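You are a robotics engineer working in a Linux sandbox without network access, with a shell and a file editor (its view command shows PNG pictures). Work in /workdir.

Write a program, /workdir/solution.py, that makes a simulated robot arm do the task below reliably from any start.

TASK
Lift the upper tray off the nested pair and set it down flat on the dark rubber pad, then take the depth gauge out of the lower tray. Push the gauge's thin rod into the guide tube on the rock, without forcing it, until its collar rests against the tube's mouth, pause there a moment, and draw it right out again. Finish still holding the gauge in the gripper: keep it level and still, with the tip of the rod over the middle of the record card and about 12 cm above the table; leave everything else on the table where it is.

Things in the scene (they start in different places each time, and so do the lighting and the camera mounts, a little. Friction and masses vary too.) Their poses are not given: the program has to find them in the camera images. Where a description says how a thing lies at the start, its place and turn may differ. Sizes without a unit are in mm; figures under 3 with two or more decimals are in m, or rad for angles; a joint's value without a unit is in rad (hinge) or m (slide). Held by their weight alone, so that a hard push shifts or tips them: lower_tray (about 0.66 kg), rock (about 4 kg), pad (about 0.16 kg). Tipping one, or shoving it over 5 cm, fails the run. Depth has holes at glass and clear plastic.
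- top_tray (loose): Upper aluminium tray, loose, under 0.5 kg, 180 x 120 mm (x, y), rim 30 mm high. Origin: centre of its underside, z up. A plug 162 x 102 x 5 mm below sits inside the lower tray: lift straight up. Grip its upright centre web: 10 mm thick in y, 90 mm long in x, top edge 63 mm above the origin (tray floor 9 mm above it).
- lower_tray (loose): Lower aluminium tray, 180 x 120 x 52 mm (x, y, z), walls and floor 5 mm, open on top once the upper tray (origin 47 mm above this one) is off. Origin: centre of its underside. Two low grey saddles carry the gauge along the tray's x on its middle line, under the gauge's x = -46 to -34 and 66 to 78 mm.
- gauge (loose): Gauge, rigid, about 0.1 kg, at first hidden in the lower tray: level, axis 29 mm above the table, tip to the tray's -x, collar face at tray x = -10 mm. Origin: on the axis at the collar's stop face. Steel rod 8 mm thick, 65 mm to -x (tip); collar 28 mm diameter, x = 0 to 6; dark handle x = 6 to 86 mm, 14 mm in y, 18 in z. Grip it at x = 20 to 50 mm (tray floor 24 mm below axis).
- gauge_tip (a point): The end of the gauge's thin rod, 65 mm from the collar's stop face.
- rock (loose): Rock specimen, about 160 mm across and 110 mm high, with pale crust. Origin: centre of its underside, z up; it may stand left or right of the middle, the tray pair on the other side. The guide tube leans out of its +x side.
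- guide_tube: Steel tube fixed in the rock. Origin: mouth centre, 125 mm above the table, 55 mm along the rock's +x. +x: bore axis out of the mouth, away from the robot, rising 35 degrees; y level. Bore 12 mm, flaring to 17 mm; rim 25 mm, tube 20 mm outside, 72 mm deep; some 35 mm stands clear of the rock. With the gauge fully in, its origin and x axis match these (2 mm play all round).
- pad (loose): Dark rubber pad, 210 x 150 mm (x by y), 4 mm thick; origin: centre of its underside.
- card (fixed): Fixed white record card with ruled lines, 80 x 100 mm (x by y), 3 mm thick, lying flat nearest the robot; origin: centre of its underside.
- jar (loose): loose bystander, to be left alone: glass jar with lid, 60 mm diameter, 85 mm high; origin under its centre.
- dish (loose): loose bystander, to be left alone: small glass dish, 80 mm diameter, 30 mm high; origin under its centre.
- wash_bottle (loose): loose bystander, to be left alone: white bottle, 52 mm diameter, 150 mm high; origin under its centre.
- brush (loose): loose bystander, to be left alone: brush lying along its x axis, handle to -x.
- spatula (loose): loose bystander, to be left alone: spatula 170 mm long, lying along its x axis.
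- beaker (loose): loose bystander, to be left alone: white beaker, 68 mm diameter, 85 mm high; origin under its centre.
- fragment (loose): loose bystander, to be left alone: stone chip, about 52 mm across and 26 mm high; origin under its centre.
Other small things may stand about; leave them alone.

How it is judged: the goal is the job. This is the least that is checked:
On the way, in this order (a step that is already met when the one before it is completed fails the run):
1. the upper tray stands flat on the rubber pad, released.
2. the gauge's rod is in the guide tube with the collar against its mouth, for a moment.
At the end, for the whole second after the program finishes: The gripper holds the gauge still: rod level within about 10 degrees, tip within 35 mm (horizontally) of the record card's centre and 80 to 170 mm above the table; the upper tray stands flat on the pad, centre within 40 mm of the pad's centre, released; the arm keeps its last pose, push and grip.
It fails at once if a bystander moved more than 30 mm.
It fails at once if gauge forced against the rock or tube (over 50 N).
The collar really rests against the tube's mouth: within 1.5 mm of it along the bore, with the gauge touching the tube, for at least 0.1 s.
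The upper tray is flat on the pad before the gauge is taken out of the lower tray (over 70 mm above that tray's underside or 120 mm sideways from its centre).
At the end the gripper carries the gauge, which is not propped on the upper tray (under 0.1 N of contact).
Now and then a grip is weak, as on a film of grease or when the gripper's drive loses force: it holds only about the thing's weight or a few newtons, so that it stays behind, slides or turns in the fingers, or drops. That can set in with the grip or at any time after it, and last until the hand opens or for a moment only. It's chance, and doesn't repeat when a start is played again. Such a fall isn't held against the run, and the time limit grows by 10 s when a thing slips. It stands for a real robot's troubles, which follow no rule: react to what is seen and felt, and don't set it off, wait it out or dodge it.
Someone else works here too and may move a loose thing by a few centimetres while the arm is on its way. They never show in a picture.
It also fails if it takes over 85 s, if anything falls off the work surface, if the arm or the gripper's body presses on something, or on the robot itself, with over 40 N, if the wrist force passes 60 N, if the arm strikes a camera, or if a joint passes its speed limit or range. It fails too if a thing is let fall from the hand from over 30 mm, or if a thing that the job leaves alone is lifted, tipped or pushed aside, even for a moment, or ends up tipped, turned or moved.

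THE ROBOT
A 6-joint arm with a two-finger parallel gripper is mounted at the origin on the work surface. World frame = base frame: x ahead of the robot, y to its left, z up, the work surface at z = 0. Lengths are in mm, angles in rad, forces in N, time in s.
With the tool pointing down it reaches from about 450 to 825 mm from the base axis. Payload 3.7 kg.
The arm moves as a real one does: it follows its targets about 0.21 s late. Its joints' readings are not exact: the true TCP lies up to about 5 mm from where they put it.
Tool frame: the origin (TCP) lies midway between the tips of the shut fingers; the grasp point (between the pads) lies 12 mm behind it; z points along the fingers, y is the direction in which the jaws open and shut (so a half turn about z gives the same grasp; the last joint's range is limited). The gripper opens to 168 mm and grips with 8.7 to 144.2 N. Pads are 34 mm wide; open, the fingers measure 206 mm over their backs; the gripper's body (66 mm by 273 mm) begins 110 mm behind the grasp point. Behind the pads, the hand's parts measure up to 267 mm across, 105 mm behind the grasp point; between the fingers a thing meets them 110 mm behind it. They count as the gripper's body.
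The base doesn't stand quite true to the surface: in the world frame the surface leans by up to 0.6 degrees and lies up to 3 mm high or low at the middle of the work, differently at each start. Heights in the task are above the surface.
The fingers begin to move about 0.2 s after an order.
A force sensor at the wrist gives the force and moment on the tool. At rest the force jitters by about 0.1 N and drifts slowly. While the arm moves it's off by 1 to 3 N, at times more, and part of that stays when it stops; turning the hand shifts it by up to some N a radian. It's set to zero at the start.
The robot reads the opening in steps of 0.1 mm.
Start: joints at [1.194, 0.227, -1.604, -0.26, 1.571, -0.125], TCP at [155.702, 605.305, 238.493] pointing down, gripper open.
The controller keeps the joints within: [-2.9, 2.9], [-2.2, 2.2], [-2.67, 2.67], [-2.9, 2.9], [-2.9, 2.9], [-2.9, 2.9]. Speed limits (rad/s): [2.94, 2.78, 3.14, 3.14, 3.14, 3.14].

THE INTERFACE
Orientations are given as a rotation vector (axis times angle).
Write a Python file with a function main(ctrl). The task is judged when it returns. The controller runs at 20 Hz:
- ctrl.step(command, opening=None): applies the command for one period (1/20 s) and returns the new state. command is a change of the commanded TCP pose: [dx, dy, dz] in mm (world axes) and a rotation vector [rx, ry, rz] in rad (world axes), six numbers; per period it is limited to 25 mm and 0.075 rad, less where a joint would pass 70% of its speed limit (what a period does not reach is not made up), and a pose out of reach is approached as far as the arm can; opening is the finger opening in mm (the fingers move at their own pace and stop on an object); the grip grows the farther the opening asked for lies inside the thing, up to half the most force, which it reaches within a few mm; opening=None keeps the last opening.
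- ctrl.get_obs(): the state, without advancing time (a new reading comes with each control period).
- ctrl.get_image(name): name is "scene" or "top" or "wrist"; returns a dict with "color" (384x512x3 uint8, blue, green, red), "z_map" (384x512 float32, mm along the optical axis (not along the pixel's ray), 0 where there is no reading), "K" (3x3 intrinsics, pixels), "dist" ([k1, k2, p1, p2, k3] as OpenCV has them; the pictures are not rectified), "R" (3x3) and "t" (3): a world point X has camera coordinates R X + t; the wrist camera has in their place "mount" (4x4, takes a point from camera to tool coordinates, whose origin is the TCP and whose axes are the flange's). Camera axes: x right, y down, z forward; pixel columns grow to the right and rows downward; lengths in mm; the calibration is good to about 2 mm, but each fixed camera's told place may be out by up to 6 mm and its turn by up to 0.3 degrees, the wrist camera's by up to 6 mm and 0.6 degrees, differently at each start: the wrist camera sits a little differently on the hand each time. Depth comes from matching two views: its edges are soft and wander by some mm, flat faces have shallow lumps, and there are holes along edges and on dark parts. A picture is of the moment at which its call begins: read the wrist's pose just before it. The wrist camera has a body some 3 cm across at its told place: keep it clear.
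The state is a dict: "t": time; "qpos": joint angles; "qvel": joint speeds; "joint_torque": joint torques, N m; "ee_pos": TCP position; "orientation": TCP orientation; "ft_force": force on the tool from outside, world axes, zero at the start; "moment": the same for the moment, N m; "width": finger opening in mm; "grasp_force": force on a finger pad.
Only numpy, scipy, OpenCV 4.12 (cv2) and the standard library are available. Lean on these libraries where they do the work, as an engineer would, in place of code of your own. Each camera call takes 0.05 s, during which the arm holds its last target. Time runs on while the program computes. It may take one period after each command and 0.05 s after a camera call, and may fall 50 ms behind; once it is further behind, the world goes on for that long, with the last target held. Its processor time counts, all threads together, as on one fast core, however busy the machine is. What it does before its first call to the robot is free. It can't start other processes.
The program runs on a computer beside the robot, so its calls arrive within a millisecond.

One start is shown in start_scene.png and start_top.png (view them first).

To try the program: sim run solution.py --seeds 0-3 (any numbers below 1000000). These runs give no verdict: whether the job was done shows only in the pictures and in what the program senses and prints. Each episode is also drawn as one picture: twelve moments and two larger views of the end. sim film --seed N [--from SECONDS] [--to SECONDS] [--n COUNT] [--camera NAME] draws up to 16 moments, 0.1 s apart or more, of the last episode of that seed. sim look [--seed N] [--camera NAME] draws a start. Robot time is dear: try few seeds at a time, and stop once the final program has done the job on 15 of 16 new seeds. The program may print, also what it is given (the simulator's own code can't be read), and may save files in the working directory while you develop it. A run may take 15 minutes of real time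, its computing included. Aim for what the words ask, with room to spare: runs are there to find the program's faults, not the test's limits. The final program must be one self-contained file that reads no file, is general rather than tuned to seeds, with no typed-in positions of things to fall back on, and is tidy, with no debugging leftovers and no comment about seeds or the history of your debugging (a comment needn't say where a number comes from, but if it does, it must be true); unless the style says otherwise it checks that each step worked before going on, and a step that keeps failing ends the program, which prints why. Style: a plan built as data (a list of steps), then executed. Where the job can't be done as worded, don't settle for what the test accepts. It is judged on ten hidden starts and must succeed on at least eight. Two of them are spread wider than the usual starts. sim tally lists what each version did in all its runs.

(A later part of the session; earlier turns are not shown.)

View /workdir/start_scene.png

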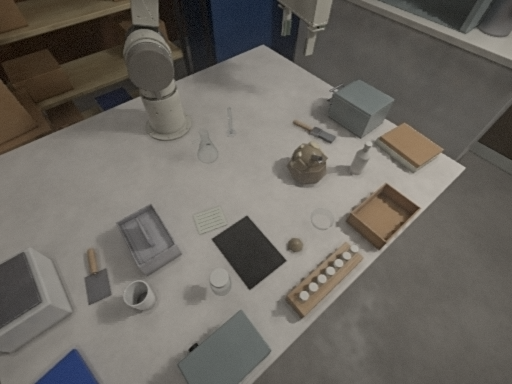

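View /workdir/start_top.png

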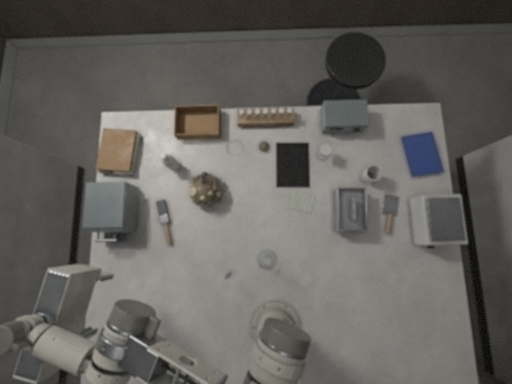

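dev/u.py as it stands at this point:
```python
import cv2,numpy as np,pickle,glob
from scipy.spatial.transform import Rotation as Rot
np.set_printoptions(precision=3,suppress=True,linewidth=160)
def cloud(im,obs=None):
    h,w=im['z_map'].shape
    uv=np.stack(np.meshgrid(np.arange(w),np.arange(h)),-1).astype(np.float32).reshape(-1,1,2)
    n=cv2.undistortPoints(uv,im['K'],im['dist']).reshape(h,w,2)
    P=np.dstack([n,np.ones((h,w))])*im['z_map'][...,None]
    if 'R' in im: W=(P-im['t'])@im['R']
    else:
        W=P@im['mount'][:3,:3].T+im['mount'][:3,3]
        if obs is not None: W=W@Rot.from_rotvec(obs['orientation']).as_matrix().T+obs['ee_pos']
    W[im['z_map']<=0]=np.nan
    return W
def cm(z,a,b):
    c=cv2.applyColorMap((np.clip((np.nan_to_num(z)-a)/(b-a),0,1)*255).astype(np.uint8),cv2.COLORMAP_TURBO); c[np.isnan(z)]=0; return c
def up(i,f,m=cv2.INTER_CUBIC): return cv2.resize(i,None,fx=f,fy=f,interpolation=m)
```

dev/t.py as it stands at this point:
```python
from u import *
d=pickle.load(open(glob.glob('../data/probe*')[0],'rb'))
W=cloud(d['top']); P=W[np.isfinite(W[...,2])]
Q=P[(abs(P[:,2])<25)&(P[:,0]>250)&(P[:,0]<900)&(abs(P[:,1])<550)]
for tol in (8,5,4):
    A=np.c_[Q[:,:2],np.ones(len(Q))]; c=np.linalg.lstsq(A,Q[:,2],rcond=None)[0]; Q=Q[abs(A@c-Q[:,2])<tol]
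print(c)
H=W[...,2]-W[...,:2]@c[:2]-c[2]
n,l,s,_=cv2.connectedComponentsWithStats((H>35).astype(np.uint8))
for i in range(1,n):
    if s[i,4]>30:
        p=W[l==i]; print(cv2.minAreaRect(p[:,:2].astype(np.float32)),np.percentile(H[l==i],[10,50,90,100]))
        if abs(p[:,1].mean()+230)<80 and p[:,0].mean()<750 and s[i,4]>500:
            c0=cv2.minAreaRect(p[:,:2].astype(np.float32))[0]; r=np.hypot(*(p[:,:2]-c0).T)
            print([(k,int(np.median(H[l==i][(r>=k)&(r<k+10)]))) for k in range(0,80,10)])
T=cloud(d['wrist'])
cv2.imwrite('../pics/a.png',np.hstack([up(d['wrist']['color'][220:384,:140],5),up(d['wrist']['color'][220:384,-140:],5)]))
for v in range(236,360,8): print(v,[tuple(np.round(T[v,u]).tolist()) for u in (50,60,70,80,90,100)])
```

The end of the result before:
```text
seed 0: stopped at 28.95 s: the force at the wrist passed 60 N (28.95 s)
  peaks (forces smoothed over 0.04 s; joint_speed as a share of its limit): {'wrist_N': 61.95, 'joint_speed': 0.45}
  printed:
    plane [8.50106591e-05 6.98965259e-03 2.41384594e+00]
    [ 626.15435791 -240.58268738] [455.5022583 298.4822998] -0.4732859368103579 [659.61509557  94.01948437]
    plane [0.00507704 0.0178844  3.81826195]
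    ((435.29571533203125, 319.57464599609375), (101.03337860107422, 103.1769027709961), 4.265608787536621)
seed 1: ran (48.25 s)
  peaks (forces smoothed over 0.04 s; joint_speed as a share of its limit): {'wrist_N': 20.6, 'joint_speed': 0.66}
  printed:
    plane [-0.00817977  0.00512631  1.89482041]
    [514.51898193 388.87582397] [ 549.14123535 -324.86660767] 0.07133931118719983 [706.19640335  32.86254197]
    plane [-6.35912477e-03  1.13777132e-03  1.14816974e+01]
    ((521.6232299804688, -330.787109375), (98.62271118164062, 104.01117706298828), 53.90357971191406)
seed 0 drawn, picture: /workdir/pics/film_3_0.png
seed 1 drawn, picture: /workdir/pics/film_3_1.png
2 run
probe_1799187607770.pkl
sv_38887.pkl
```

```bash
cd /workdir/dev; cat > sheet.py <<'E'
from u import *
import sys
log,pics=pickle.load(open(sys.argv[1],'rb'))
r=[]
for tag,im,o in pics:
    if len(sys.argv)>2 and not any(tag.startswith(a) for a in sys.argv[2:]): continue
    c=im['color'].copy(); cv2.putText(c,tag+' %.1f'%o['t'],(5,20),0,.6,(0,255,255),1)
    r.append(np.hstack([c,cm(cloud(im,o)[...,2],-10,160)]))
if len(r)%2: r.append(r[0]*0)
cv2.imwrite('../pics/a.png',np.vstack([np.hstack(r[i:i+2]) for i in range(0,len(r),2)]))
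E
python3 sheet.py ../data/sv_38887.pkl tray pad card gauge; cp ../pics/a.png ../pics/b.png;python3 sheet.py ../data/sv_38887.pkl rock s4 t4
```

View /workdir/pics/b.png

View /workdir/pics/a.png

View /workdir/pics/film_3_1.png

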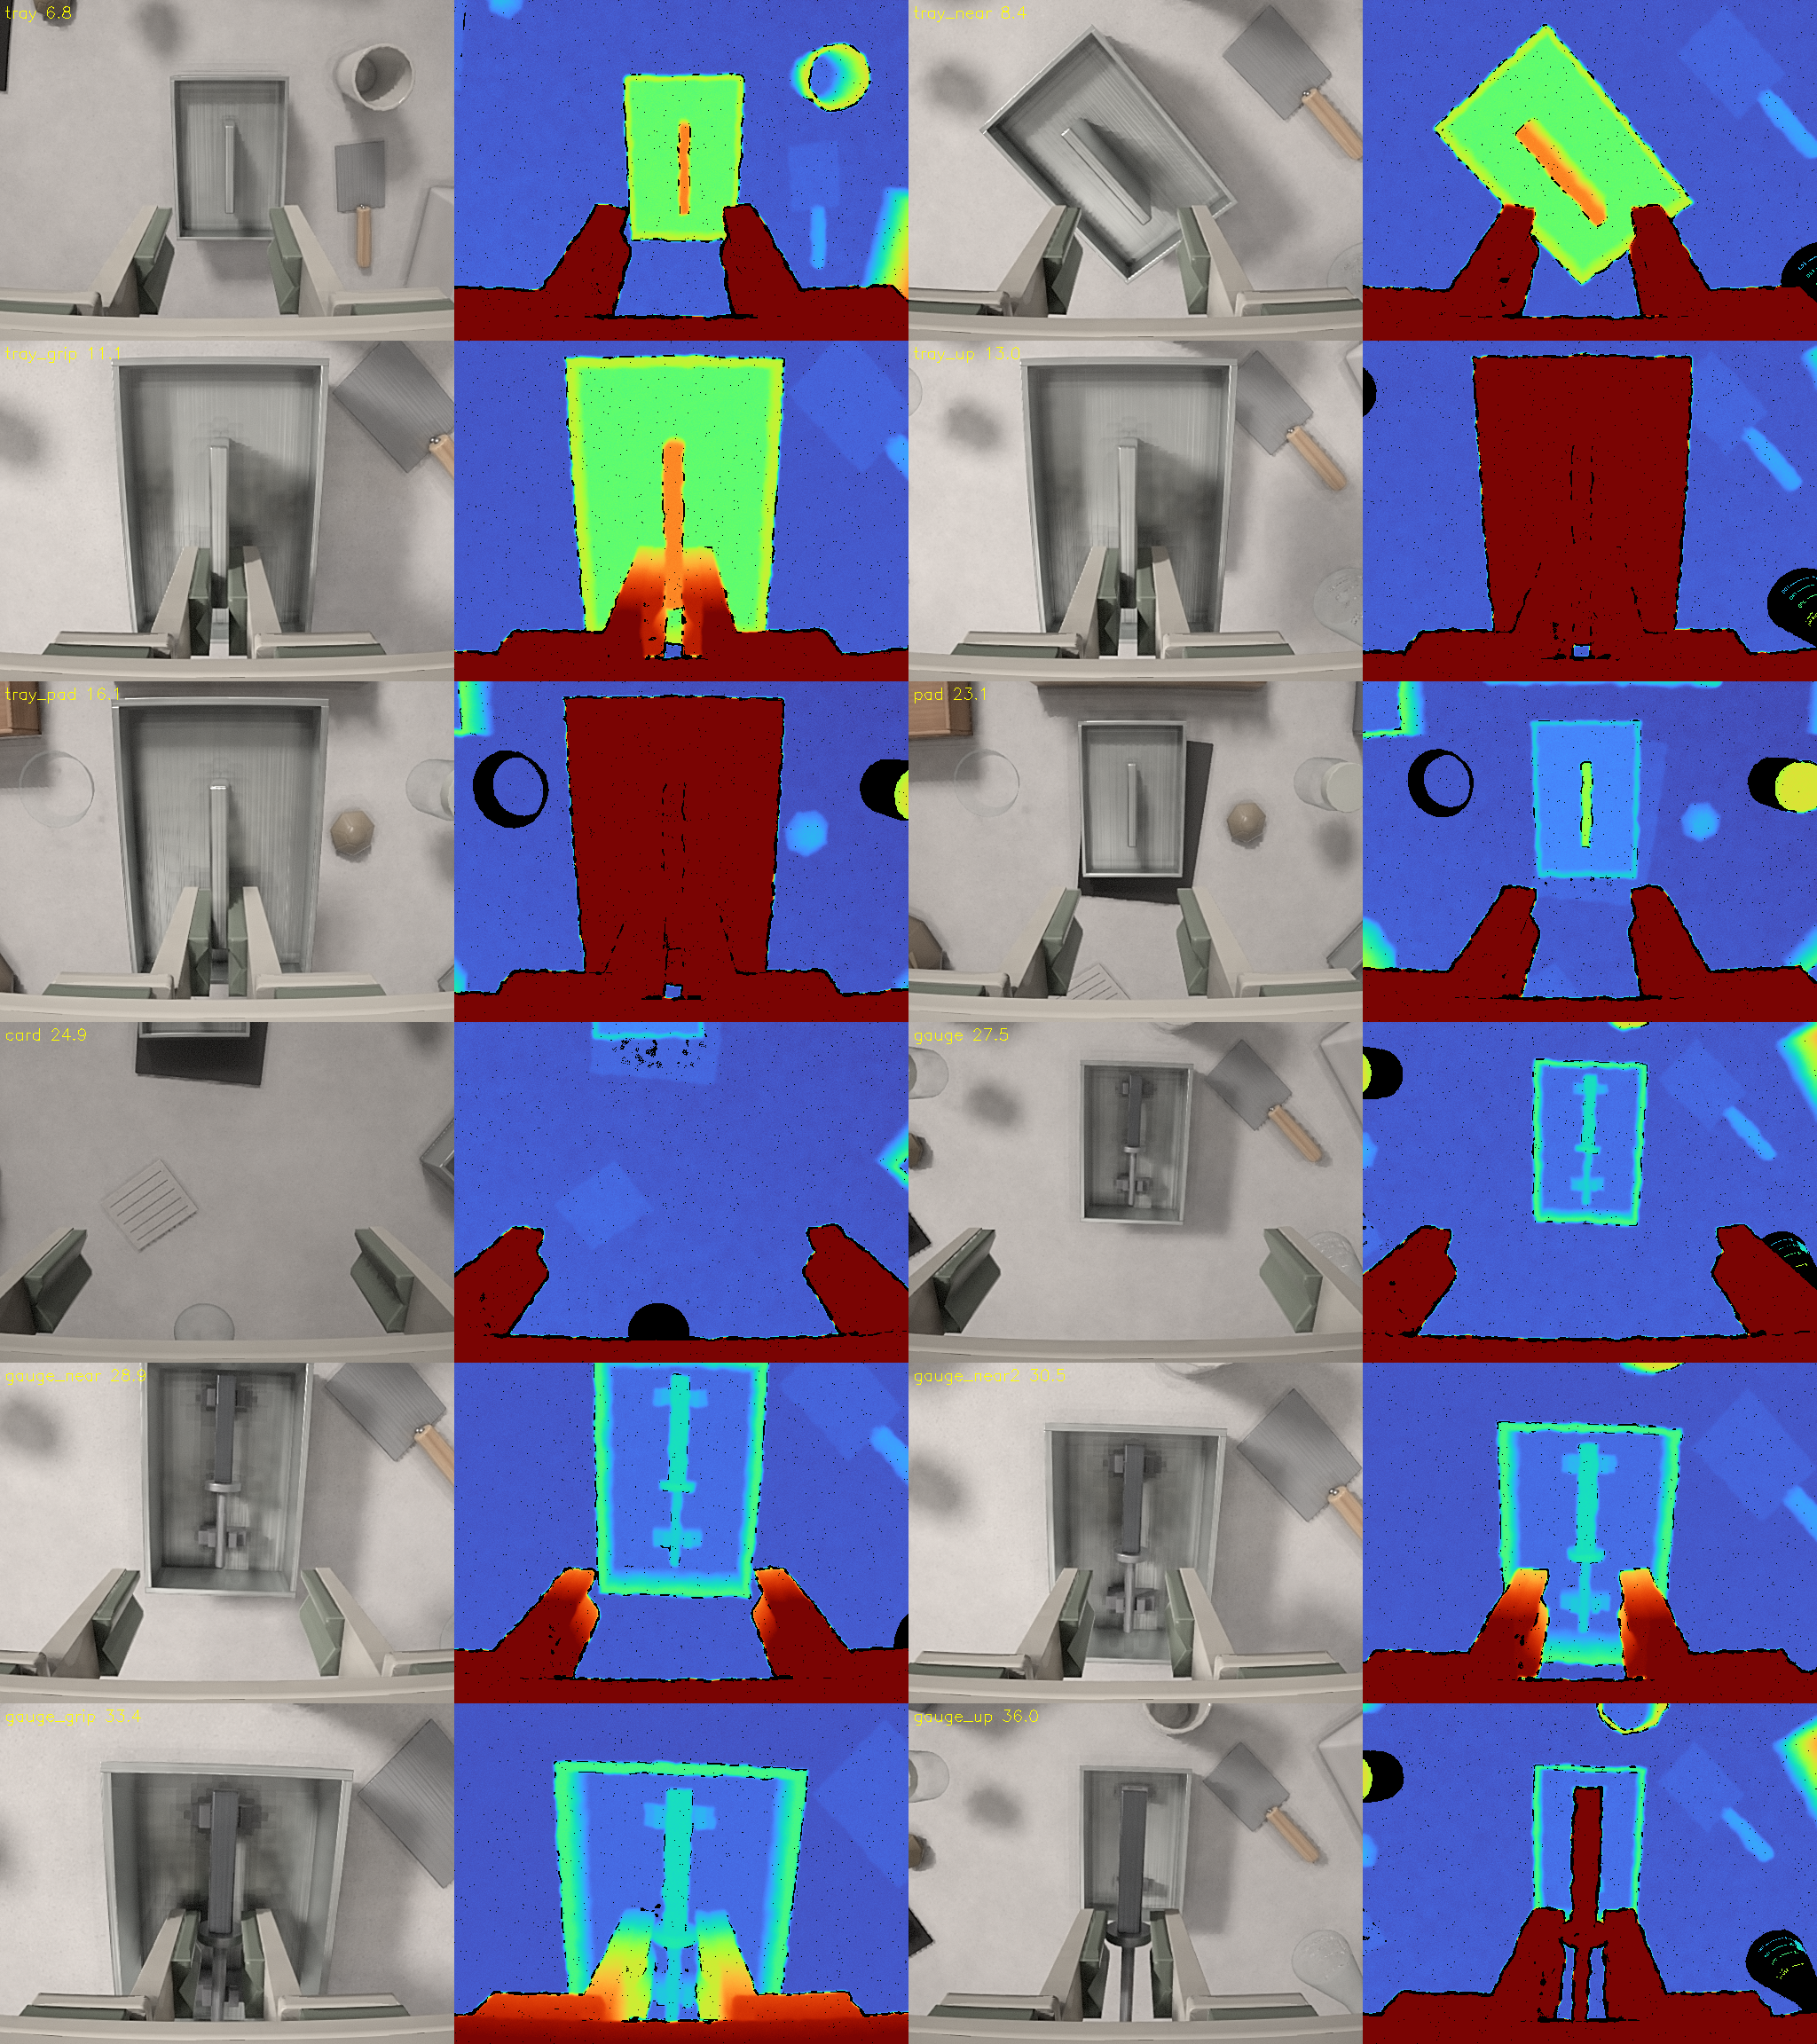

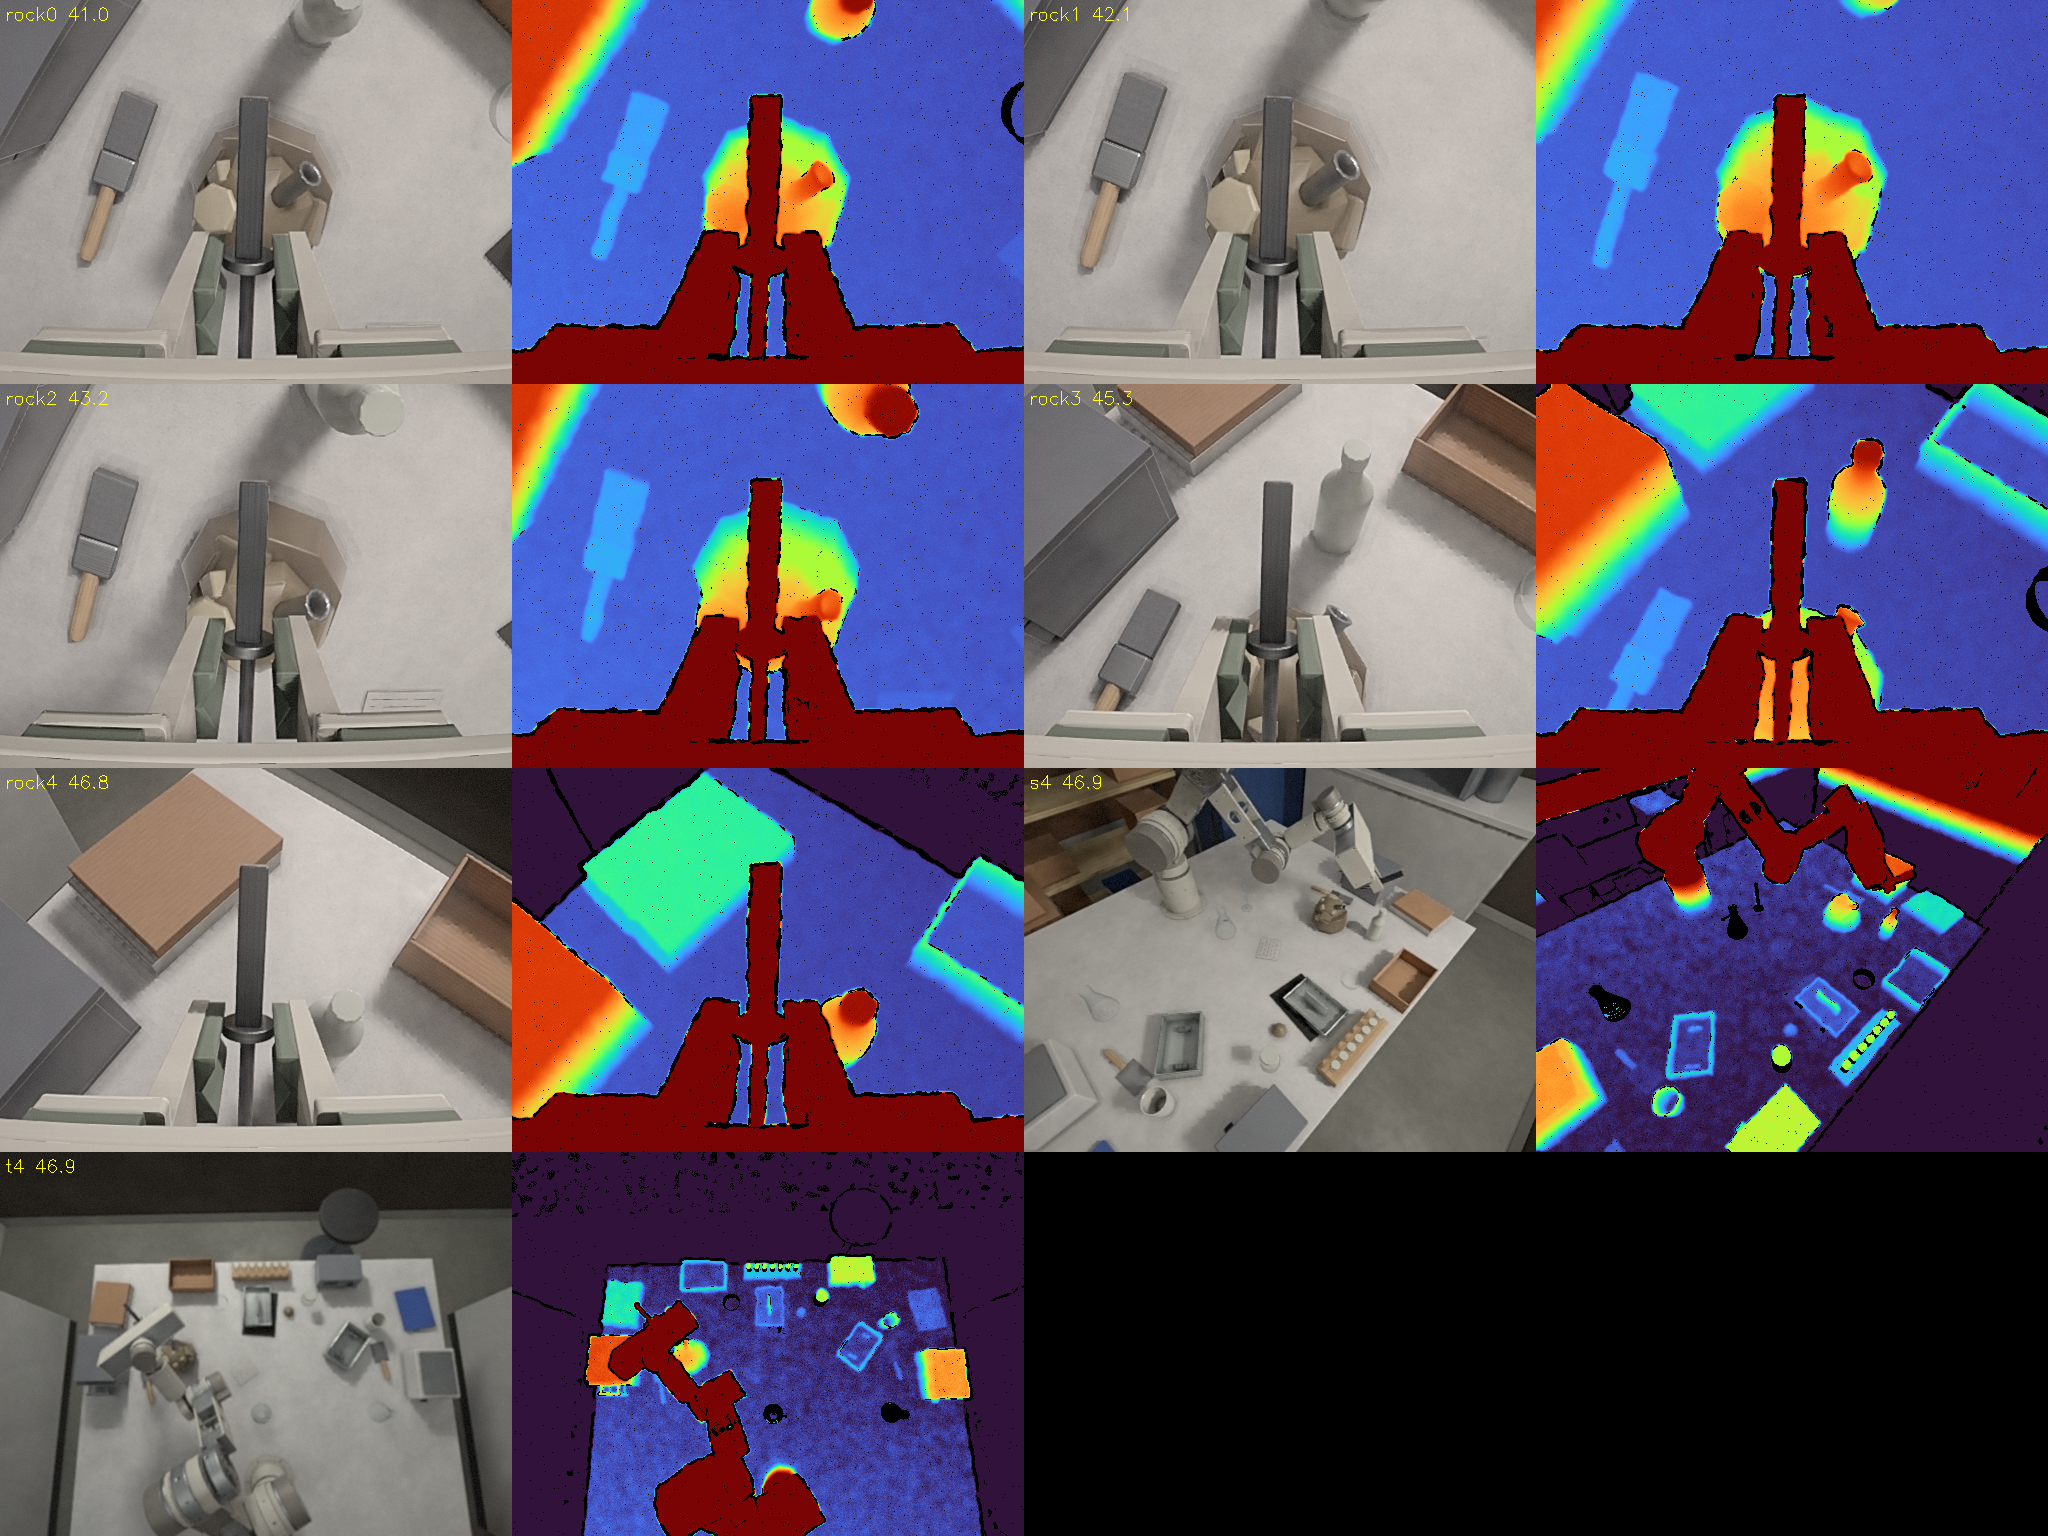

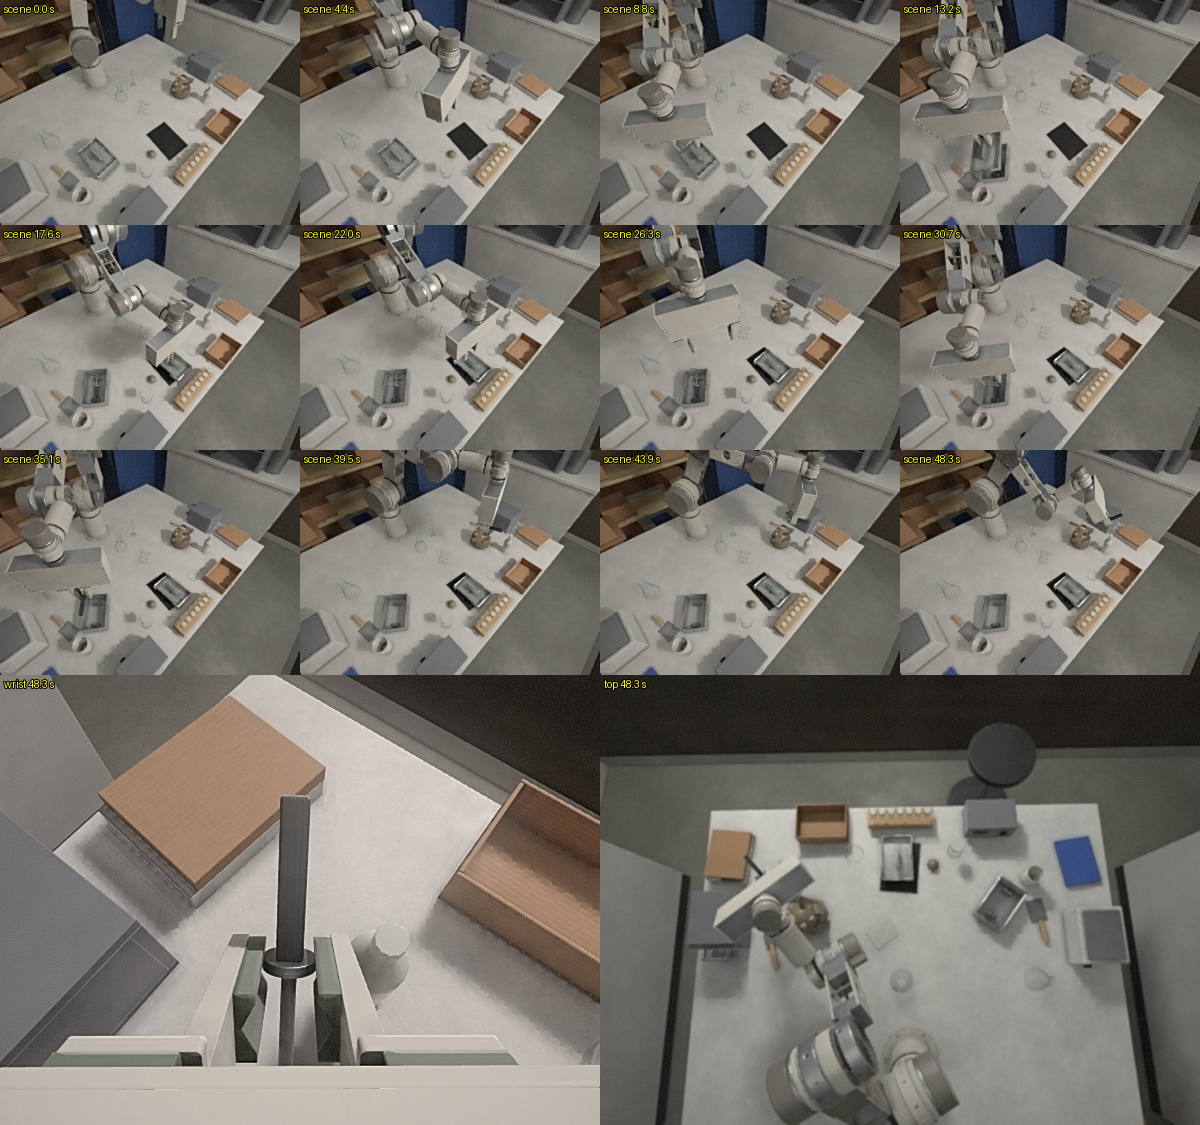

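```bash
cd /workdir/dev; cat > kin.py <<'E'
from u import *
import itertools
log,pics=pickle.load(open('../data/sv_38887.pkl','rb'))
Q=np.array([o['qpos'] for _,_,o in log]);P=np.array([o['ee_pos'] for _,_,o in log]);R=Rot.from_rotvec([o['orientation'] for _,_,o in log])
e=lambda a,q:Rot.from_euler(a,q)
best=[]
for s in itertools.product((1,-1),repeat=5):
  for off in (0,np.pi/2,np.pi,-np.pi/2):
    R4=e('z',Q[:,0])*e('y',s[0]*Q[:,1]+s[1]*Q[:,2]+s[2]*Q[:,3]+off)
    R6=R4*e('x',s[3]*(Q[:,4]-np.pi/2))*e('z',s[4]*Q[:,5])*e('x',np.pi)
    best.append(((R6.inv()*R).magnitude().max(),s,off))
best.sort();print(best[:3])
_,s,off=best[0]
R1=e('z',Q[:,0]);R2=R1*e('y',s[0]*Q[:,1]);R3=R2*e('y',s[1]*Q[:,2]);R4=R3*e('y',s[2]*Q[:,3]+off)
cols=[R1.apply([0,0,1]),R1.apply([1,0,0]),R1.apply([0,1,0]),R2.apply([0,0,1]),R2.apply([1,0,0]),R3.apply([0,0,1]),R3.apply([1,0,0]),R4.apply([1,0,0]),R4.apply([0,0,1]),R.apply([0,0,1])]
A=np.stack([c.ravel() for c in cols],1);c=np.linalg.lstsq(A,P.ravel(),rcond=None)[0];print(c,abs(A@c-P.ravel()).max())
for tag,im,o in pics: print(tag,o['t'],o['qpos'],o['ee_pos'],o['ft_force'],o['moment'],o['width'],o['grasp_force'])
for p,r,o in log:
    if 18<o['t']<21.8 or 9.8<o['t']<12 or 6<o['t']<7: print('%.2f'%o['t'],p,o['ee_pos']-p,o['ft_force'],o['width'],'%.1f'%o['grasp_force'])
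E
python3 kin.py
```

```text
[(np.float64(1.225455636917253e-15), (1, -1, 1, 1, -1), -1.5707963267948966), (np.float64(0.21456546681178026), (1, -1, 1, -1, -1), -1.5707963267948966), (np.float64(1.3342916568867116), (-1, 1, -1, 1, -1), 1.5707963267948966)]
[309.58   0.    78.   334.6   -0.   325.74  -0.   230.16   0.   313.39] 1.7053025658242404e-12
top 0.0 [ 1.194  0.227 -1.605 -0.26   1.571 -0.125] [155.515 604.849 237.581] [0. 0. 0.] [0.007 0.005 0.003] 168.046 0.0
scene 0.05 [ 1.194  0.227 -1.605 -0.26   1.571 -0.125] [155.515 604.847 237.58 ] [0.01  0.022 0.099] [-0.005 -0.003  0.006] 168.046 0.0
start 0.1 [ 1.194  0.227 -1.605 -0.26   1.571 -0.125] [155.512 604.848 237.578] [ 0.108 -0.01   0.035] [-0.007  0.004 -0.006] 168.046 0.0
tray 6.75 [-0.656  0.255 -1.531 -0.216  1.572 -0.728] [ 549.483 -324.147  250.909] [-0.79   0.221  0.06 ] [-0.021 -0.012 -0.002] 60.006 0.0
tray_near 8.45 [-0.691  0.306 -1.794 -0.532  1.571 -0.062] [ 522.117 -330.308  151.468] [-1.13   0.602 -0.016] [-0.019 -0.006 -0.016] 60.006 0.0
tray_grip 11.1 [-0.691  0.439 -1.876 -0.746  1.569 -0.06 ] [ 521.317 -331.077   78.925] [-1.455  0.097  1.672] [-0.136  0.078 -0.012] 9.636000000000001 72.02133536338806
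tray_up 13.0 [-0.691  0.252 -1.73  -0.412  1.571 -0.061] [ 521.675 -330.221  190.367] [-1.272  0.348 -2.816] [ 0.043  0.084 -0.014] 9.636000000000001 72.02319860458374
tray_pad 16.05 [-0.064  0.504 -1.374 -0.31   1.571 -0.063] [706.389  32.744 191.049] [-1.202  0.002 -3.048] [-0.011  0.116  0.005] 9.636000000000001 72.02303767204285
pad 23.1 [-0.063  0.463 -1.247 -0.141  1.571 -0.063] [706.199  33.397 250.6  ] [-1.066  0.304 -0.007] [-0.015 -0.004 -0.003] 60.006 0.0
card 24.95 [-0.155 -0.158 -1.966 -0.238  1.571 -0.156] [500.435   0.601 250.146] [-0.82   0.106 -0.1  ] [-0.012 -0.012 -0.011] 168.046 0.0
gauge 27.5 [-0.69   0.194 -1.606 -0.231  1.571 -0.061] [ 522.168 -329.668  251.179] [-1.362  0.48   0.082] [-0.028 -0.011 -0.009] 168.046 0.0
gauge_near 28.95 [-0.693  0.311 -1.934 -0.678  1.571 -0.063] [ 502.061 -315.915  112.122] [-1.199  0.614  0.088] [-0.01   0.001 -0.009] 100.01 0.0
gauge_near2 30.5 [-0.689  0.474 -1.772 -0.676  1.571 -0.059] [ 542.003 -345.091   90.991] [-1.179  0.667  0.061] [-0.032 -0.006 -0.009] 44.968 0.0
gauge_grip 33.35 [-0.689  0.628 -1.811 -0.87   1.571 -0.059] [ 542.018 -345.109   18.951] [-2.071  0.066  1.182] [-0.146  0.164  0.034] 25.696 72.07164466293762
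gauge_up 36.0 [-0.689  0.268 -1.515 -0.214  1.571 -0.059] [ 541.901 -344.995  250.503] [-1.344  0.437 -0.812] [-0.005  0.015 -0.01 ] 25.696 72.08250369003508
rock0 41.05 [ 0.53   0.336 -1.426 -0.192  1.571 -0.117] [530.855 401.13  250.911] [-0.387 -0.002 -0.914] [-0.028  0.028  0.006] 25.696 72.08291848684894
rock1 42.1 [ 0.527  0.329 -1.626 -0.386  1.571 -0.121] [514.904 389.632 191.283] [-0.517 -0.172 -0.839] [-0.029  0.019 -0.009] 25.696 72.0814369636355
rock2 43.2 [ 0.548  0.818 -0.694  0.345  1.543 -0.095] [562.97  424.927 192.26 ] [-0.329  0.285 -0.696] [ 0.492 -0.662  0.   ] 25.696 72.08332671172684
rock3 45.3 [ 0.474  0.453 -2.324 -1.871  1.678 -0.136] [514.907 389.412 202.572] [-0.576 -0.155 -1.306] [-1.166  1.514  0.015] 25.696 72.08032419875963
rock4 46.8 [ 0.517  0.705 -1.786 -1.588  1.652 -0.102] [634.2   479.261 202.098] [-0.532 -0.426 -1.217] [-1.167  1.505  0.012] 25.696 72.08136801898945
s4 46.85 [ 0.517  0.706 -1.786 -1.588  1.652 -0.102] [634.249 479.334 201.991] [-0.623 -0.256 -1.378] [-1.164  1.513  0.006] 25.696 72.080372935161
t4 46.9 [ 0.517  0.706 -1.785 -1.587  1.652 -0.102] [634.266 479.38  201.811] [-0.619 -0.219 -1.529] [-1.168  1.513  0.005] 25.696 72.08106374455383
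6.05 [ 550.699 -322.148  249.967] [5.275 9.567 0.795] [-0.659 -0.758  0.55 ] 60.006 0.0
6.10 [ 550.02  -323.337  249.981] [4.548 8.201 0.815] [-1.172  0.043  0.116] 60.006 0.0
6.15 [ 549.532 -324.187  249.992] [3.802 6.839 0.831] [-0.88  -0.01  -0.095] 60.006 0.0
6.20 [ 549.239 -324.697  249.998] [3.049 5.482 0.847] [-1.368  0.235  0.204] 60.006 0.0
6.25 [ 549.141 -324.867  250.   ] [2.28  4.122 0.864] [-1.097  0.232  0.411] 60.006 0.0
6.30 [ 549.141 -324.867  250.   ] [1.605 2.932 0.877] [-0.981 -0.211 -0.279] 60.006 0.0
6.35 [ 549.141 -324.867  250.   ] [1.116 2.08  0.889] [-1.342 -0.218 -0.244] 60.006 0.0
6.40 [ 549.141 -324.867  250.   ] [0.804 1.534 0.894] [-1.088  0.108  0.155] 60.006 0.0
6.45 [ 549.141 -324.867  250.   ] [0.625 1.218 0.901] [-0.919 -0.043 -0.116] 60.006 0.0
6.50 [ 549.141 -324.867  250.   ] [0.53  1.05  0.905] [-0.87  -0.057 -0.084] 60.006 0.0
6.55 [ 549.141 -324.867  250.   ] [0.478 0.957 0.91 ] [-0.845  0.222  0.038] 60.006 0.0
6.60 [ 549.141 -324.867  250.   ] [0.439 0.89  0.911] [-0.786  0.222 -0.084] 60.006 0.0
6.65 [ 549.141 -324.867  250.   ] [0.406 0.832 0.912] [-0.841  0.125 -0.004] 60.006 0.0
6.70 [ 549.141 -324.867  250.   ] [0.374 0.774 0.911] [-0.92  -0.029  0.027] 60.006 0.0
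6.75 [ 549.141 -324.867  250.   ] [0.341 0.719 0.909] [-0.79   0.221  0.06 ] 60.006 0.0
6.85 [ 549.013 -324.897  249.534] [0.417 0.654 1.378] [-0.811  0.22  -0.017] 60.006 0.0
6.90 [ 548.63  -324.989  248.146] [0.774 0.705 2.764] [-0.826  0.167 -0.033] 60.006 0.0
6.95 [ 547.999 -325.139  245.861] [1.374 0.799 5.049] [-0.928  0.308  0.034] 60.006 0.0
9.85 [ 521.623 -330.787   78.   ] [0.257 0.398 1.818] [-1.41   0.478  0.125] 60.006 0.0
9.90 [ 521.623 -330.787   78.   ] [0.38  0.295 1.841] [-1.388  0.403  0.08 ] 60.006 0.0
9.95 [ 521.623 -330.787   78.   ] [0.45  0.234 1.854] [-1.467  0.499  0.081] 60.006 0.0
10.00 [ 521.623 -330.787   78.   ] [0.465 0.223 1.799] [-1.317  0.536  0.045] 60.006 0.0
10.05 [ 521.623 -330.787   78.   ] [0.435 0.25  1.673] [-1.202  0.607  0.271] 60.006 0.0
10.10 [ 521.623 -330.787   78.   ] [0.388 0.289 1.519] [-1.229  0.529 -0.018] 60.006 0.0
10.15 [ 521.623 -330.787   78.   ] [0.336 0.33  1.365] [-1.269  0.473  0.224] 60.006 0.0
10.20 [ 521.623 -330.787   78.   ] [0.292 0.364 1.236] [-1.167  0.471  0.257] 60.006 0.0
10.25 [ 521.623 -330.787   78.   ] [0.261 0.392 1.135] [-1.202  0.425  0.096] 60.006 0.0
10.30 [ 521.623 -330.787   78.   ] [0.245 0.41  1.076] [-1.152  0.394  0.085] 60.006 0.0
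10.35 [ 521.623 -330.787   78.   ] [0.231 0.415 1.035] [-1.269  0.361  0.094] 56.647999999999996 0.0
10.40 [ 521.623 -330.787   78.   ] [0.224 0.423 1.01 ] [-1.144  0.535  0.006] 50.37 0.0
10.45 [ 521.623 -330.787   78.   ] [0.217 0.428 0.989] [-1.193  0.551  0.149] 43.07 0.0
10.50 [ 521.623 -330.787   78.   ] [0.213 0.434 0.973] [-1.221  0.435  0.086] 35.478 0.0
10.55 [ 521.623 -330.787   78.   ] [0.278 0.57  0.951] [-0.829  5.807  3.4  ] 28.032 36.1
10.60 [ 521.623 -330.787   78.   ] [0.249 0.572 0.921] [1.071 2.981 0.857] 20.44 10.5
10.65 [ 521.623 -330.787   78.   ] [0.252 0.552 0.924] [ 0.655  2.224 -0.306] 12.556 19.6
10.70 [ 521.623 -330.787   78.   ] [-0.378 -0.435  1.042] [-4.685 -7.268  3.097] 9.781999999999998 72.0
10.75 [ 521.623 -330.787   78.   ] [-0.473 -0.49   0.941] [-1.093  0.114 -1.756] 9.636000000000001 72.0
10.80 [ 521.623 -330.787   78.   ] [-0.308 -0.289  0.926] [-1.711 -0.029  1.618] 9.636000000000001 72.0
10.85 [ 521.623 -330.787   78.   ] [-0.305 -0.285  0.92 ] [-1.513  0.149  1.593] 9.636000000000001 72.0
10.90 [ 521.623 -330.787   78.   ] [-0.306 -0.288  0.925] [-1.44   0.108  1.645] 9.636000000000001 72.0
10.95 [ 521.623 -330.787   78.   ] [-0.307 -0.285  0.923] [-1.464  0.19   1.65 ] 9.636000000000001 72.0
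11.00 [ 521.623 -330.787   78.   ] [-0.303 -0.286  0.926] [-1.485  0.022  1.568] 9.636000000000001 72.0
11.05 [ 521.623 -330.787   78.   ] [-0.305 -0.287  0.924] [-1.462  0.17   1.581] 9.636000000000001 72.0
11.10 [ 521.623 -330.787   78.   ] [-0.306 -0.29   0.925] [-1.455  0.097  1.672] 9.636000000000001 72.0
11.20 [ 521.623 -330.787   78.379] [-0.303 -0.287  0.548] [-1.376  0.097  1.596] 9.636000000000001 72.0
11.25 [ 521.623 -330.787   79.509] [-0.307 -0.286 -0.586] [-1.455  0.135  1.63 ] 9.636000000000001 72.0
11.30 [ 521.623 -330.787   81.377] [-0.302 -0.288 -2.45 ] [-1.492  0.137  1.542] 9.636000000000001 72.0
11.35 [ 521.623 -330.787   83.957] [-0.364 -0.175 -5.033] [-0.236 -0.399  3.034] 9.636000000000001 72.0
11.40 [ 521.623 -330.787   87.213] [-0.754  0.34  -8.257] [-0.63   0.116 -1.704] 9.636000000000001 72.0
11.45 [ 521.623 -330.787   91.102] [ -1.27    0.91  -11.569] [-0.773 -0.184 -3.993] 9.636000000000001 72.0
11.50 [ 521.623 -330.787   95.57 ] [ -1.494   1.226 -14.426] [-0.93   0.125 -4.726] 9.636000000000001 72.0
11.55 [ 521.623 -330.787  100.559] [ -1.38    1.202 -16.644] [-1.512  0.246 -3.527] 9.636000000000001 72.0
11.60 [ 521.623 -330.787  106.   ] [ -1.098   0.999 -18.371] [-2.08   0.681 -3.938] 9.636000000000001 72.0
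11.65 [ 521.623 -330.787  111.82 ] [ -0.749   0.733 -19.748] [-1.464 -0.161 -3.499] 9.636000000000001 72.0
11.70 [ 521.623 -330.787  117.939] [ -0.43    0.491 -20.914] [-1.618  0.413 -4.247] 9.636000000000001 72.0
11.75 [ 521.623 -330.787  124.276] [ -0.188   0.312 -21.93 ] [-1.146  0.053 -3.078] 9.636000000000001 72.0
11.80 [ 521.623 -330.787  130.744] [ -0.016   0.181 -22.786] [-0.911  0.988 -3.165] 9.636000000000001 72.0
11.85 [ 521.623 -330.787  137.256] [  0.087   0.097 -23.461] [-1.858  0.449 -2.336] 9.636000000000001 72.0
11.90 [ 521.623 -330.787  143.724] [  0.143   0.05  -23.897] [-1.486  0.97  -2.098] 9.636000000000001 72.0
11.95 [ 521.623 -330.787  150.061] [  0.188   0.01  -24.014] [-0.715  0.225 -2.577] 9.636000000000001 72.0
18.05 [706.196  32.863  53.   ] [0.378 0.445 2.894] [-0.892  0.283 -2.748] 9.636000000000001 72.0
18.10 [706.196  32.863  52.5  ] [0.359 0.448 3.002] [-0.72   0.151 -2.817] 9.636000000000001 72.0
18.15 [706.196  32.863  52.   ] [0.313 0.447 3.007] [-0.884  0.143 -2.921] 9.636000000000001 72.0
18.20 [706.196  32.863  51.5  ] [0.256 0.452 2.953] [-0.767  0.058 -2.693] 9.636000000000001 72.0
18.25 [706.196  32.863  51.   ] [0.203 0.456 2.888] [-0.844 -0.045 -2.636] 9.636000000000001 72.0
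18.30 [706.196  32.863  50.5  ] [0.17  0.458 2.842] [-0.795  0.191 -2.975] 9.636000000000001 72.0
18.35 [706.196  32.863  50.   ] [0.155 0.46  2.824] [-0.82   0.067 -2.803] 9.636000000000001 72.0
18.40 [706.196  32.863  49.5  ] [0.156 0.457 2.829] [-0.71  -0.084 -2.946] 9.636000000000001 72.0
18.45 [706.196  32.863  49.   ] [0.165 0.457 2.848] [-1.228  0.19  -2.798] 9.636000000000001 72.0
18.50 [706.196  32.863  48.5  ] [0.174 0.457 2.869] [-1.195  0.078 -2.68 ] 9.636000000000001 72.0
18.55 [706.196  32.863  48.   ] [0.182 0.458 2.887] [-1.153  0.104 -2.706] 9.636000000000001 72.0
18.60 [706.196  32.863  47.5  ] [0.187 0.456 2.903] [-1.148  0.1   -2.941] 9.636000000000001 72.0
18.65 [706.196  32.863  47.   ] [0.189 0.459 2.907] [-0.945  0.114 -3.027] 9.636000000000001 72.0
18.70 [706.196  32.863  46.5  ] [0.187 0.453 2.907] [-0.82  -0.054 -2.845] 9.636000000000001 72.0
18.75 [706.196  32.863  46.   ] [0.184 0.46  2.905] [-0.92  -0.093 -2.642] 9.636000000000001 72.0
18.80 [706.196  32.863  45.5  ] [0.188 0.455 2.912] [-0.832  0.038 -2.991] 9.636000000000001 72.0
18.85 [706.196  32.863  45.   ] [0.186 0.445 2.909] [-0.712  0.308 -2.798] 9.636000000000001 72.0
18.90 [706.196  32.863  44.5  ] [0.184 0.42  2.909] [-0.875 -0.218 -2.692] 9.636000000000001 72.0
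18.95 [706.196  32.863  44.   ] [0.186 0.415 2.912] [-0.75  -0.018 -3.062] 9.636000000000001 72.0
19.00 [706.196  32.863  43.5  ] [0.189 0.414 2.914] [-1.009  0.045 -3.083] 9.636000000000001 72.0
19.05 [706.196  32.863  43.   ] [0.186 0.416 2.912] [-0.951  0.093 -3.07 ] 9.636000000000001 72.0
19.10 [706.196  32.863  42.5  ] [0.184 0.413 2.911] [-0.934  0.073 -3.04 ] 9.636000000000001 72.0
19.15 [706.196  32.863  42.   ] [0.187 0.415 2.915] [-0.989 -0.319 -3.27 ] 9.636000000000001 72.0
19.20 [706.196  32.863  41.5  ] [0.188 0.413 2.917] [-1.112 -0.092 -2.865] 9.636000000000001 72.0
19.25 [706.196  32.863  41.   ] [0.187 0.416 2.913] [-0.686 -0.151 -2.653] 9.636000000000001 72.0
19.30 [706.196  32.863  40.5  ] [0.185 0.414 2.913] [-0.875 -0.075 -3.141] 9.636000000000001 72.0
19.35 [706.196  32.863  40.   ] [0.188 0.417 2.915] [-0.921  0.11  -3.075] 9.636000000000001 72.0
19.40 [706.196  32.863  39.5  ] [0.186 0.415 2.913] [-0.624 -0.195 -3.07 ] 9.636000000000001 72.0
19.45 [706.196  32.863  39.   ] [0.185 0.417 2.913] [-0.858 -0.245 -2.852] 9.636000000000001 72.0
19.50 [706.196  32.863  38.5  ] [0.188 0.417 2.916] [-0.933  0.09  -2.797] 9.636000000000001 72.0
19.55 [706.196  32.863  38.   ] [0.188 0.415 2.916] [-0.924 -0.018 -3.109] 9.636000000000001 72.0
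19.60 [706.196  32.863  37.5  ] [0.187 0.417 2.915] [-1.017 -0.094 -2.751] 9.636000000000001 72.0
19.65 [706.196  32.863  37.   ] [0.187 0.414 2.913] [-1.157 -0.017 -2.878] 9.636000000000001 72.0
19.70 [706.196  32.863  36.5  ] [0.185 0.414 2.914] [-1.237 -0.247 -2.732] 9.636000000000001 72.0
19.75 [706.196  32.863  36.   ] [0.187 0.418 2.916] [-1.126 -0.261 -2.917] 9.636000000000001 72.0
19.80 [706.196  32.863  35.5  ] [0.187 0.416 2.914] [-0.693 -0.3   -2.903] 9.636000000000001 72.0
19.85 [706.196  32.863  35.   ] [0.189 0.416 2.918] [-1.018 -0.059 -3.041] 9.636000000000001 72.0
19.90 [706.196  32.863  34.5  ] [0.189 0.417 2.917] [-1.051  0.062 -3.109] 9.636000000000001 72.0
19.95 [706.196  32.863  34.   ] [0.186 0.412 2.912] [-0.955  0.035 -2.949] 9.636000000000001 72.0
20.00 [706.196  32.863  33.5  ] [0.186 0.417 2.915] [-1.057  0.055 -2.967] 9.636000000000001 72.0
20.05 [706.196  32.863  33.   ] [0.187 0.416 2.914] [-1.177  0.092 -2.988] 9.636000000000001 72.0
20.10 [706.196  32.863  32.5  ] [0.187 0.415 2.916] [-1.16   0.183 -3.234] 9.636000000000001 72.0
20.15 [706.196  32.863  32.   ] [0.186 0.41  2.913] [-1.187  0.118 -2.864] 9.636000000000001 72.0
20.20 [706.196  32.863  31.5  ] [0.31  0.376 3.074] [-8.02  -0.732  8.271] 9.636000000000001 72.1
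20.25 [706.196  32.863  31.5  ] [0.677 0.391 3.058] [-6.835 -0.237  9.177] 9.636000000000001 72.1
20.30 [706.196  32.863  31.5  ] [0.95  0.407 3.052] [-8.645 -0.399 12.984] 9.636000000000001 72.1
20.35 [706.196  32.863  31.5  ] [1.158 0.409 3.042] [-9.747 -0.351 15.613] 9.636000000000001 72.1
20.40 [706.196  32.863  31.5  ] [1.297 0.414 3.029] [-10.597  -0.363  16.806] 9.636000000000001 72.1
20.45 [706.196  32.863  31.5  ] [1.389 0.415 3.031] [-10.569  -0.174  17.148] 9.636000000000001 72.1
20.50 [706.196  32.863  31.5  ] [1.448 0.42  3.033] [-10.818  -0.223  17.567] 9.636000000000001 72.1
20.55 [706.196  32.863  31.5  ] [1.482 0.415 3.032] [-10.927  -0.298  17.721] 9.636000000000001 72.1
20.60 [706.196  32.863  31.5  ] [1.503 0.416 3.028] [-11.058  -0.189  17.826] 9.636000000000001 72.1
20.65 [706.196  32.863  31.5  ] [1.513 0.415 3.022] [-10.957  -0.292  17.844] 9.636000000000001 72.1
20.70 [706.196  32.863  31.5  ] [1.527 0.416 3.029] [-10.952  -0.247  18.016] 9.636000000000001 72.1
20.75 [706.196  32.863  31.5  ] [1.347 0.451 2.669] [-1.056 -0.005  0.448] 13.14 0.0
20.80 [706.196  32.863  31.5  ] [1.082 0.468 2.121] [-1.019 -0.084  0.143] 19.418000000000003 0.0
20.85 [706.196  32.863  31.5  ] [0.845 0.483 1.629] [-1.11  -0.038 -0.119] 26.572 0.0
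20.90 [706.196  32.863  31.5  ] [0.668 0.49  1.287] [-1.113 -0.373 -0.293] 34.164 0.0
20.95 [706.196  32.863  31.5  ] [0.583 0.493 1.134] [-1.037 -0.072 -0.21 ] 41.902 0.0
21.00 [706.196  32.863  31.5  ] [0.566 0.497 1.11 ] [-1.001  0.06   0.042] 49.785999999999994 0.0
21.05 [706.196  32.863  31.5  ] [0.54  0.499 1.092] [-0.888  0.037  0.086] 56.209999999999994 0.0
21.10 [706.196  32.863  31.5  ] [0.455 0.502 1.023] [-0.946  0.003  0.012] 58.692 0.0
21.15 [706.196  32.863  31.5  ] [0.401 0.503 0.987] [-0.907  0.007 -0.201] 59.568 0.0
21.20 [706.196  32.863  31.5  ] [0.358 0.506 0.954] [-0.86   0.102 -0.076] 59.86 0.0
21.25 [706.196  32.863  31.5  ] [0.323 0.511 0.928] [-0.759 -0.033 -0.103] 60.006 0.0
21.30 [706.196  32.863  32.239] [0.297 0.512 0.172] [-0.898  0.021 -0.011] 60.006 0.0
21.35 [706.196  32.863  34.445] [ 0.248  0.514 -2.069] [-0.943  0.086  0.087] 60.006 0.0
21.40 [706.196  32.863  38.089] [ 0.019  0.533 -5.878] [-0.832 -0.135  0.188] 60.006 0.0
21.45 [706.196  32.863  43.121] [ -0.521   0.561 -11.008] [-0.756 -0.138 -0.492] 60.006 0.0
21.50 [706.196  32.863  49.473] [ -1.222   0.607 -16.71 ] [-1.194  0.048 -1.367] 60.006 0.0
21.55 [706.196  32.863  57.06 ] [ -1.914   0.654 -22.399] [-1.585  0.409 -1.63 ] 60.006 0.0
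21.60 [706.196  32.863  65.778] [ -2.166   0.666 -27.442] [-2.238 -0.493 -2.013] 60.006 0.0
21.65 [706.196  32.863  75.51 ] [ -1.835   0.648 -31.585] [-0.662  0.422 -1.404] 60.006 0.0
21.70 [706.196  32.863  86.125] [ -1.206   0.608 -35.014] [-0.71  -0.085 -0.373] 60.006 0.0
21.75 [706.196  32.863  97.478] [ -0.625   0.567 -38.098] [-0.844 -0.782 -0.603] 60.006 0.0
```

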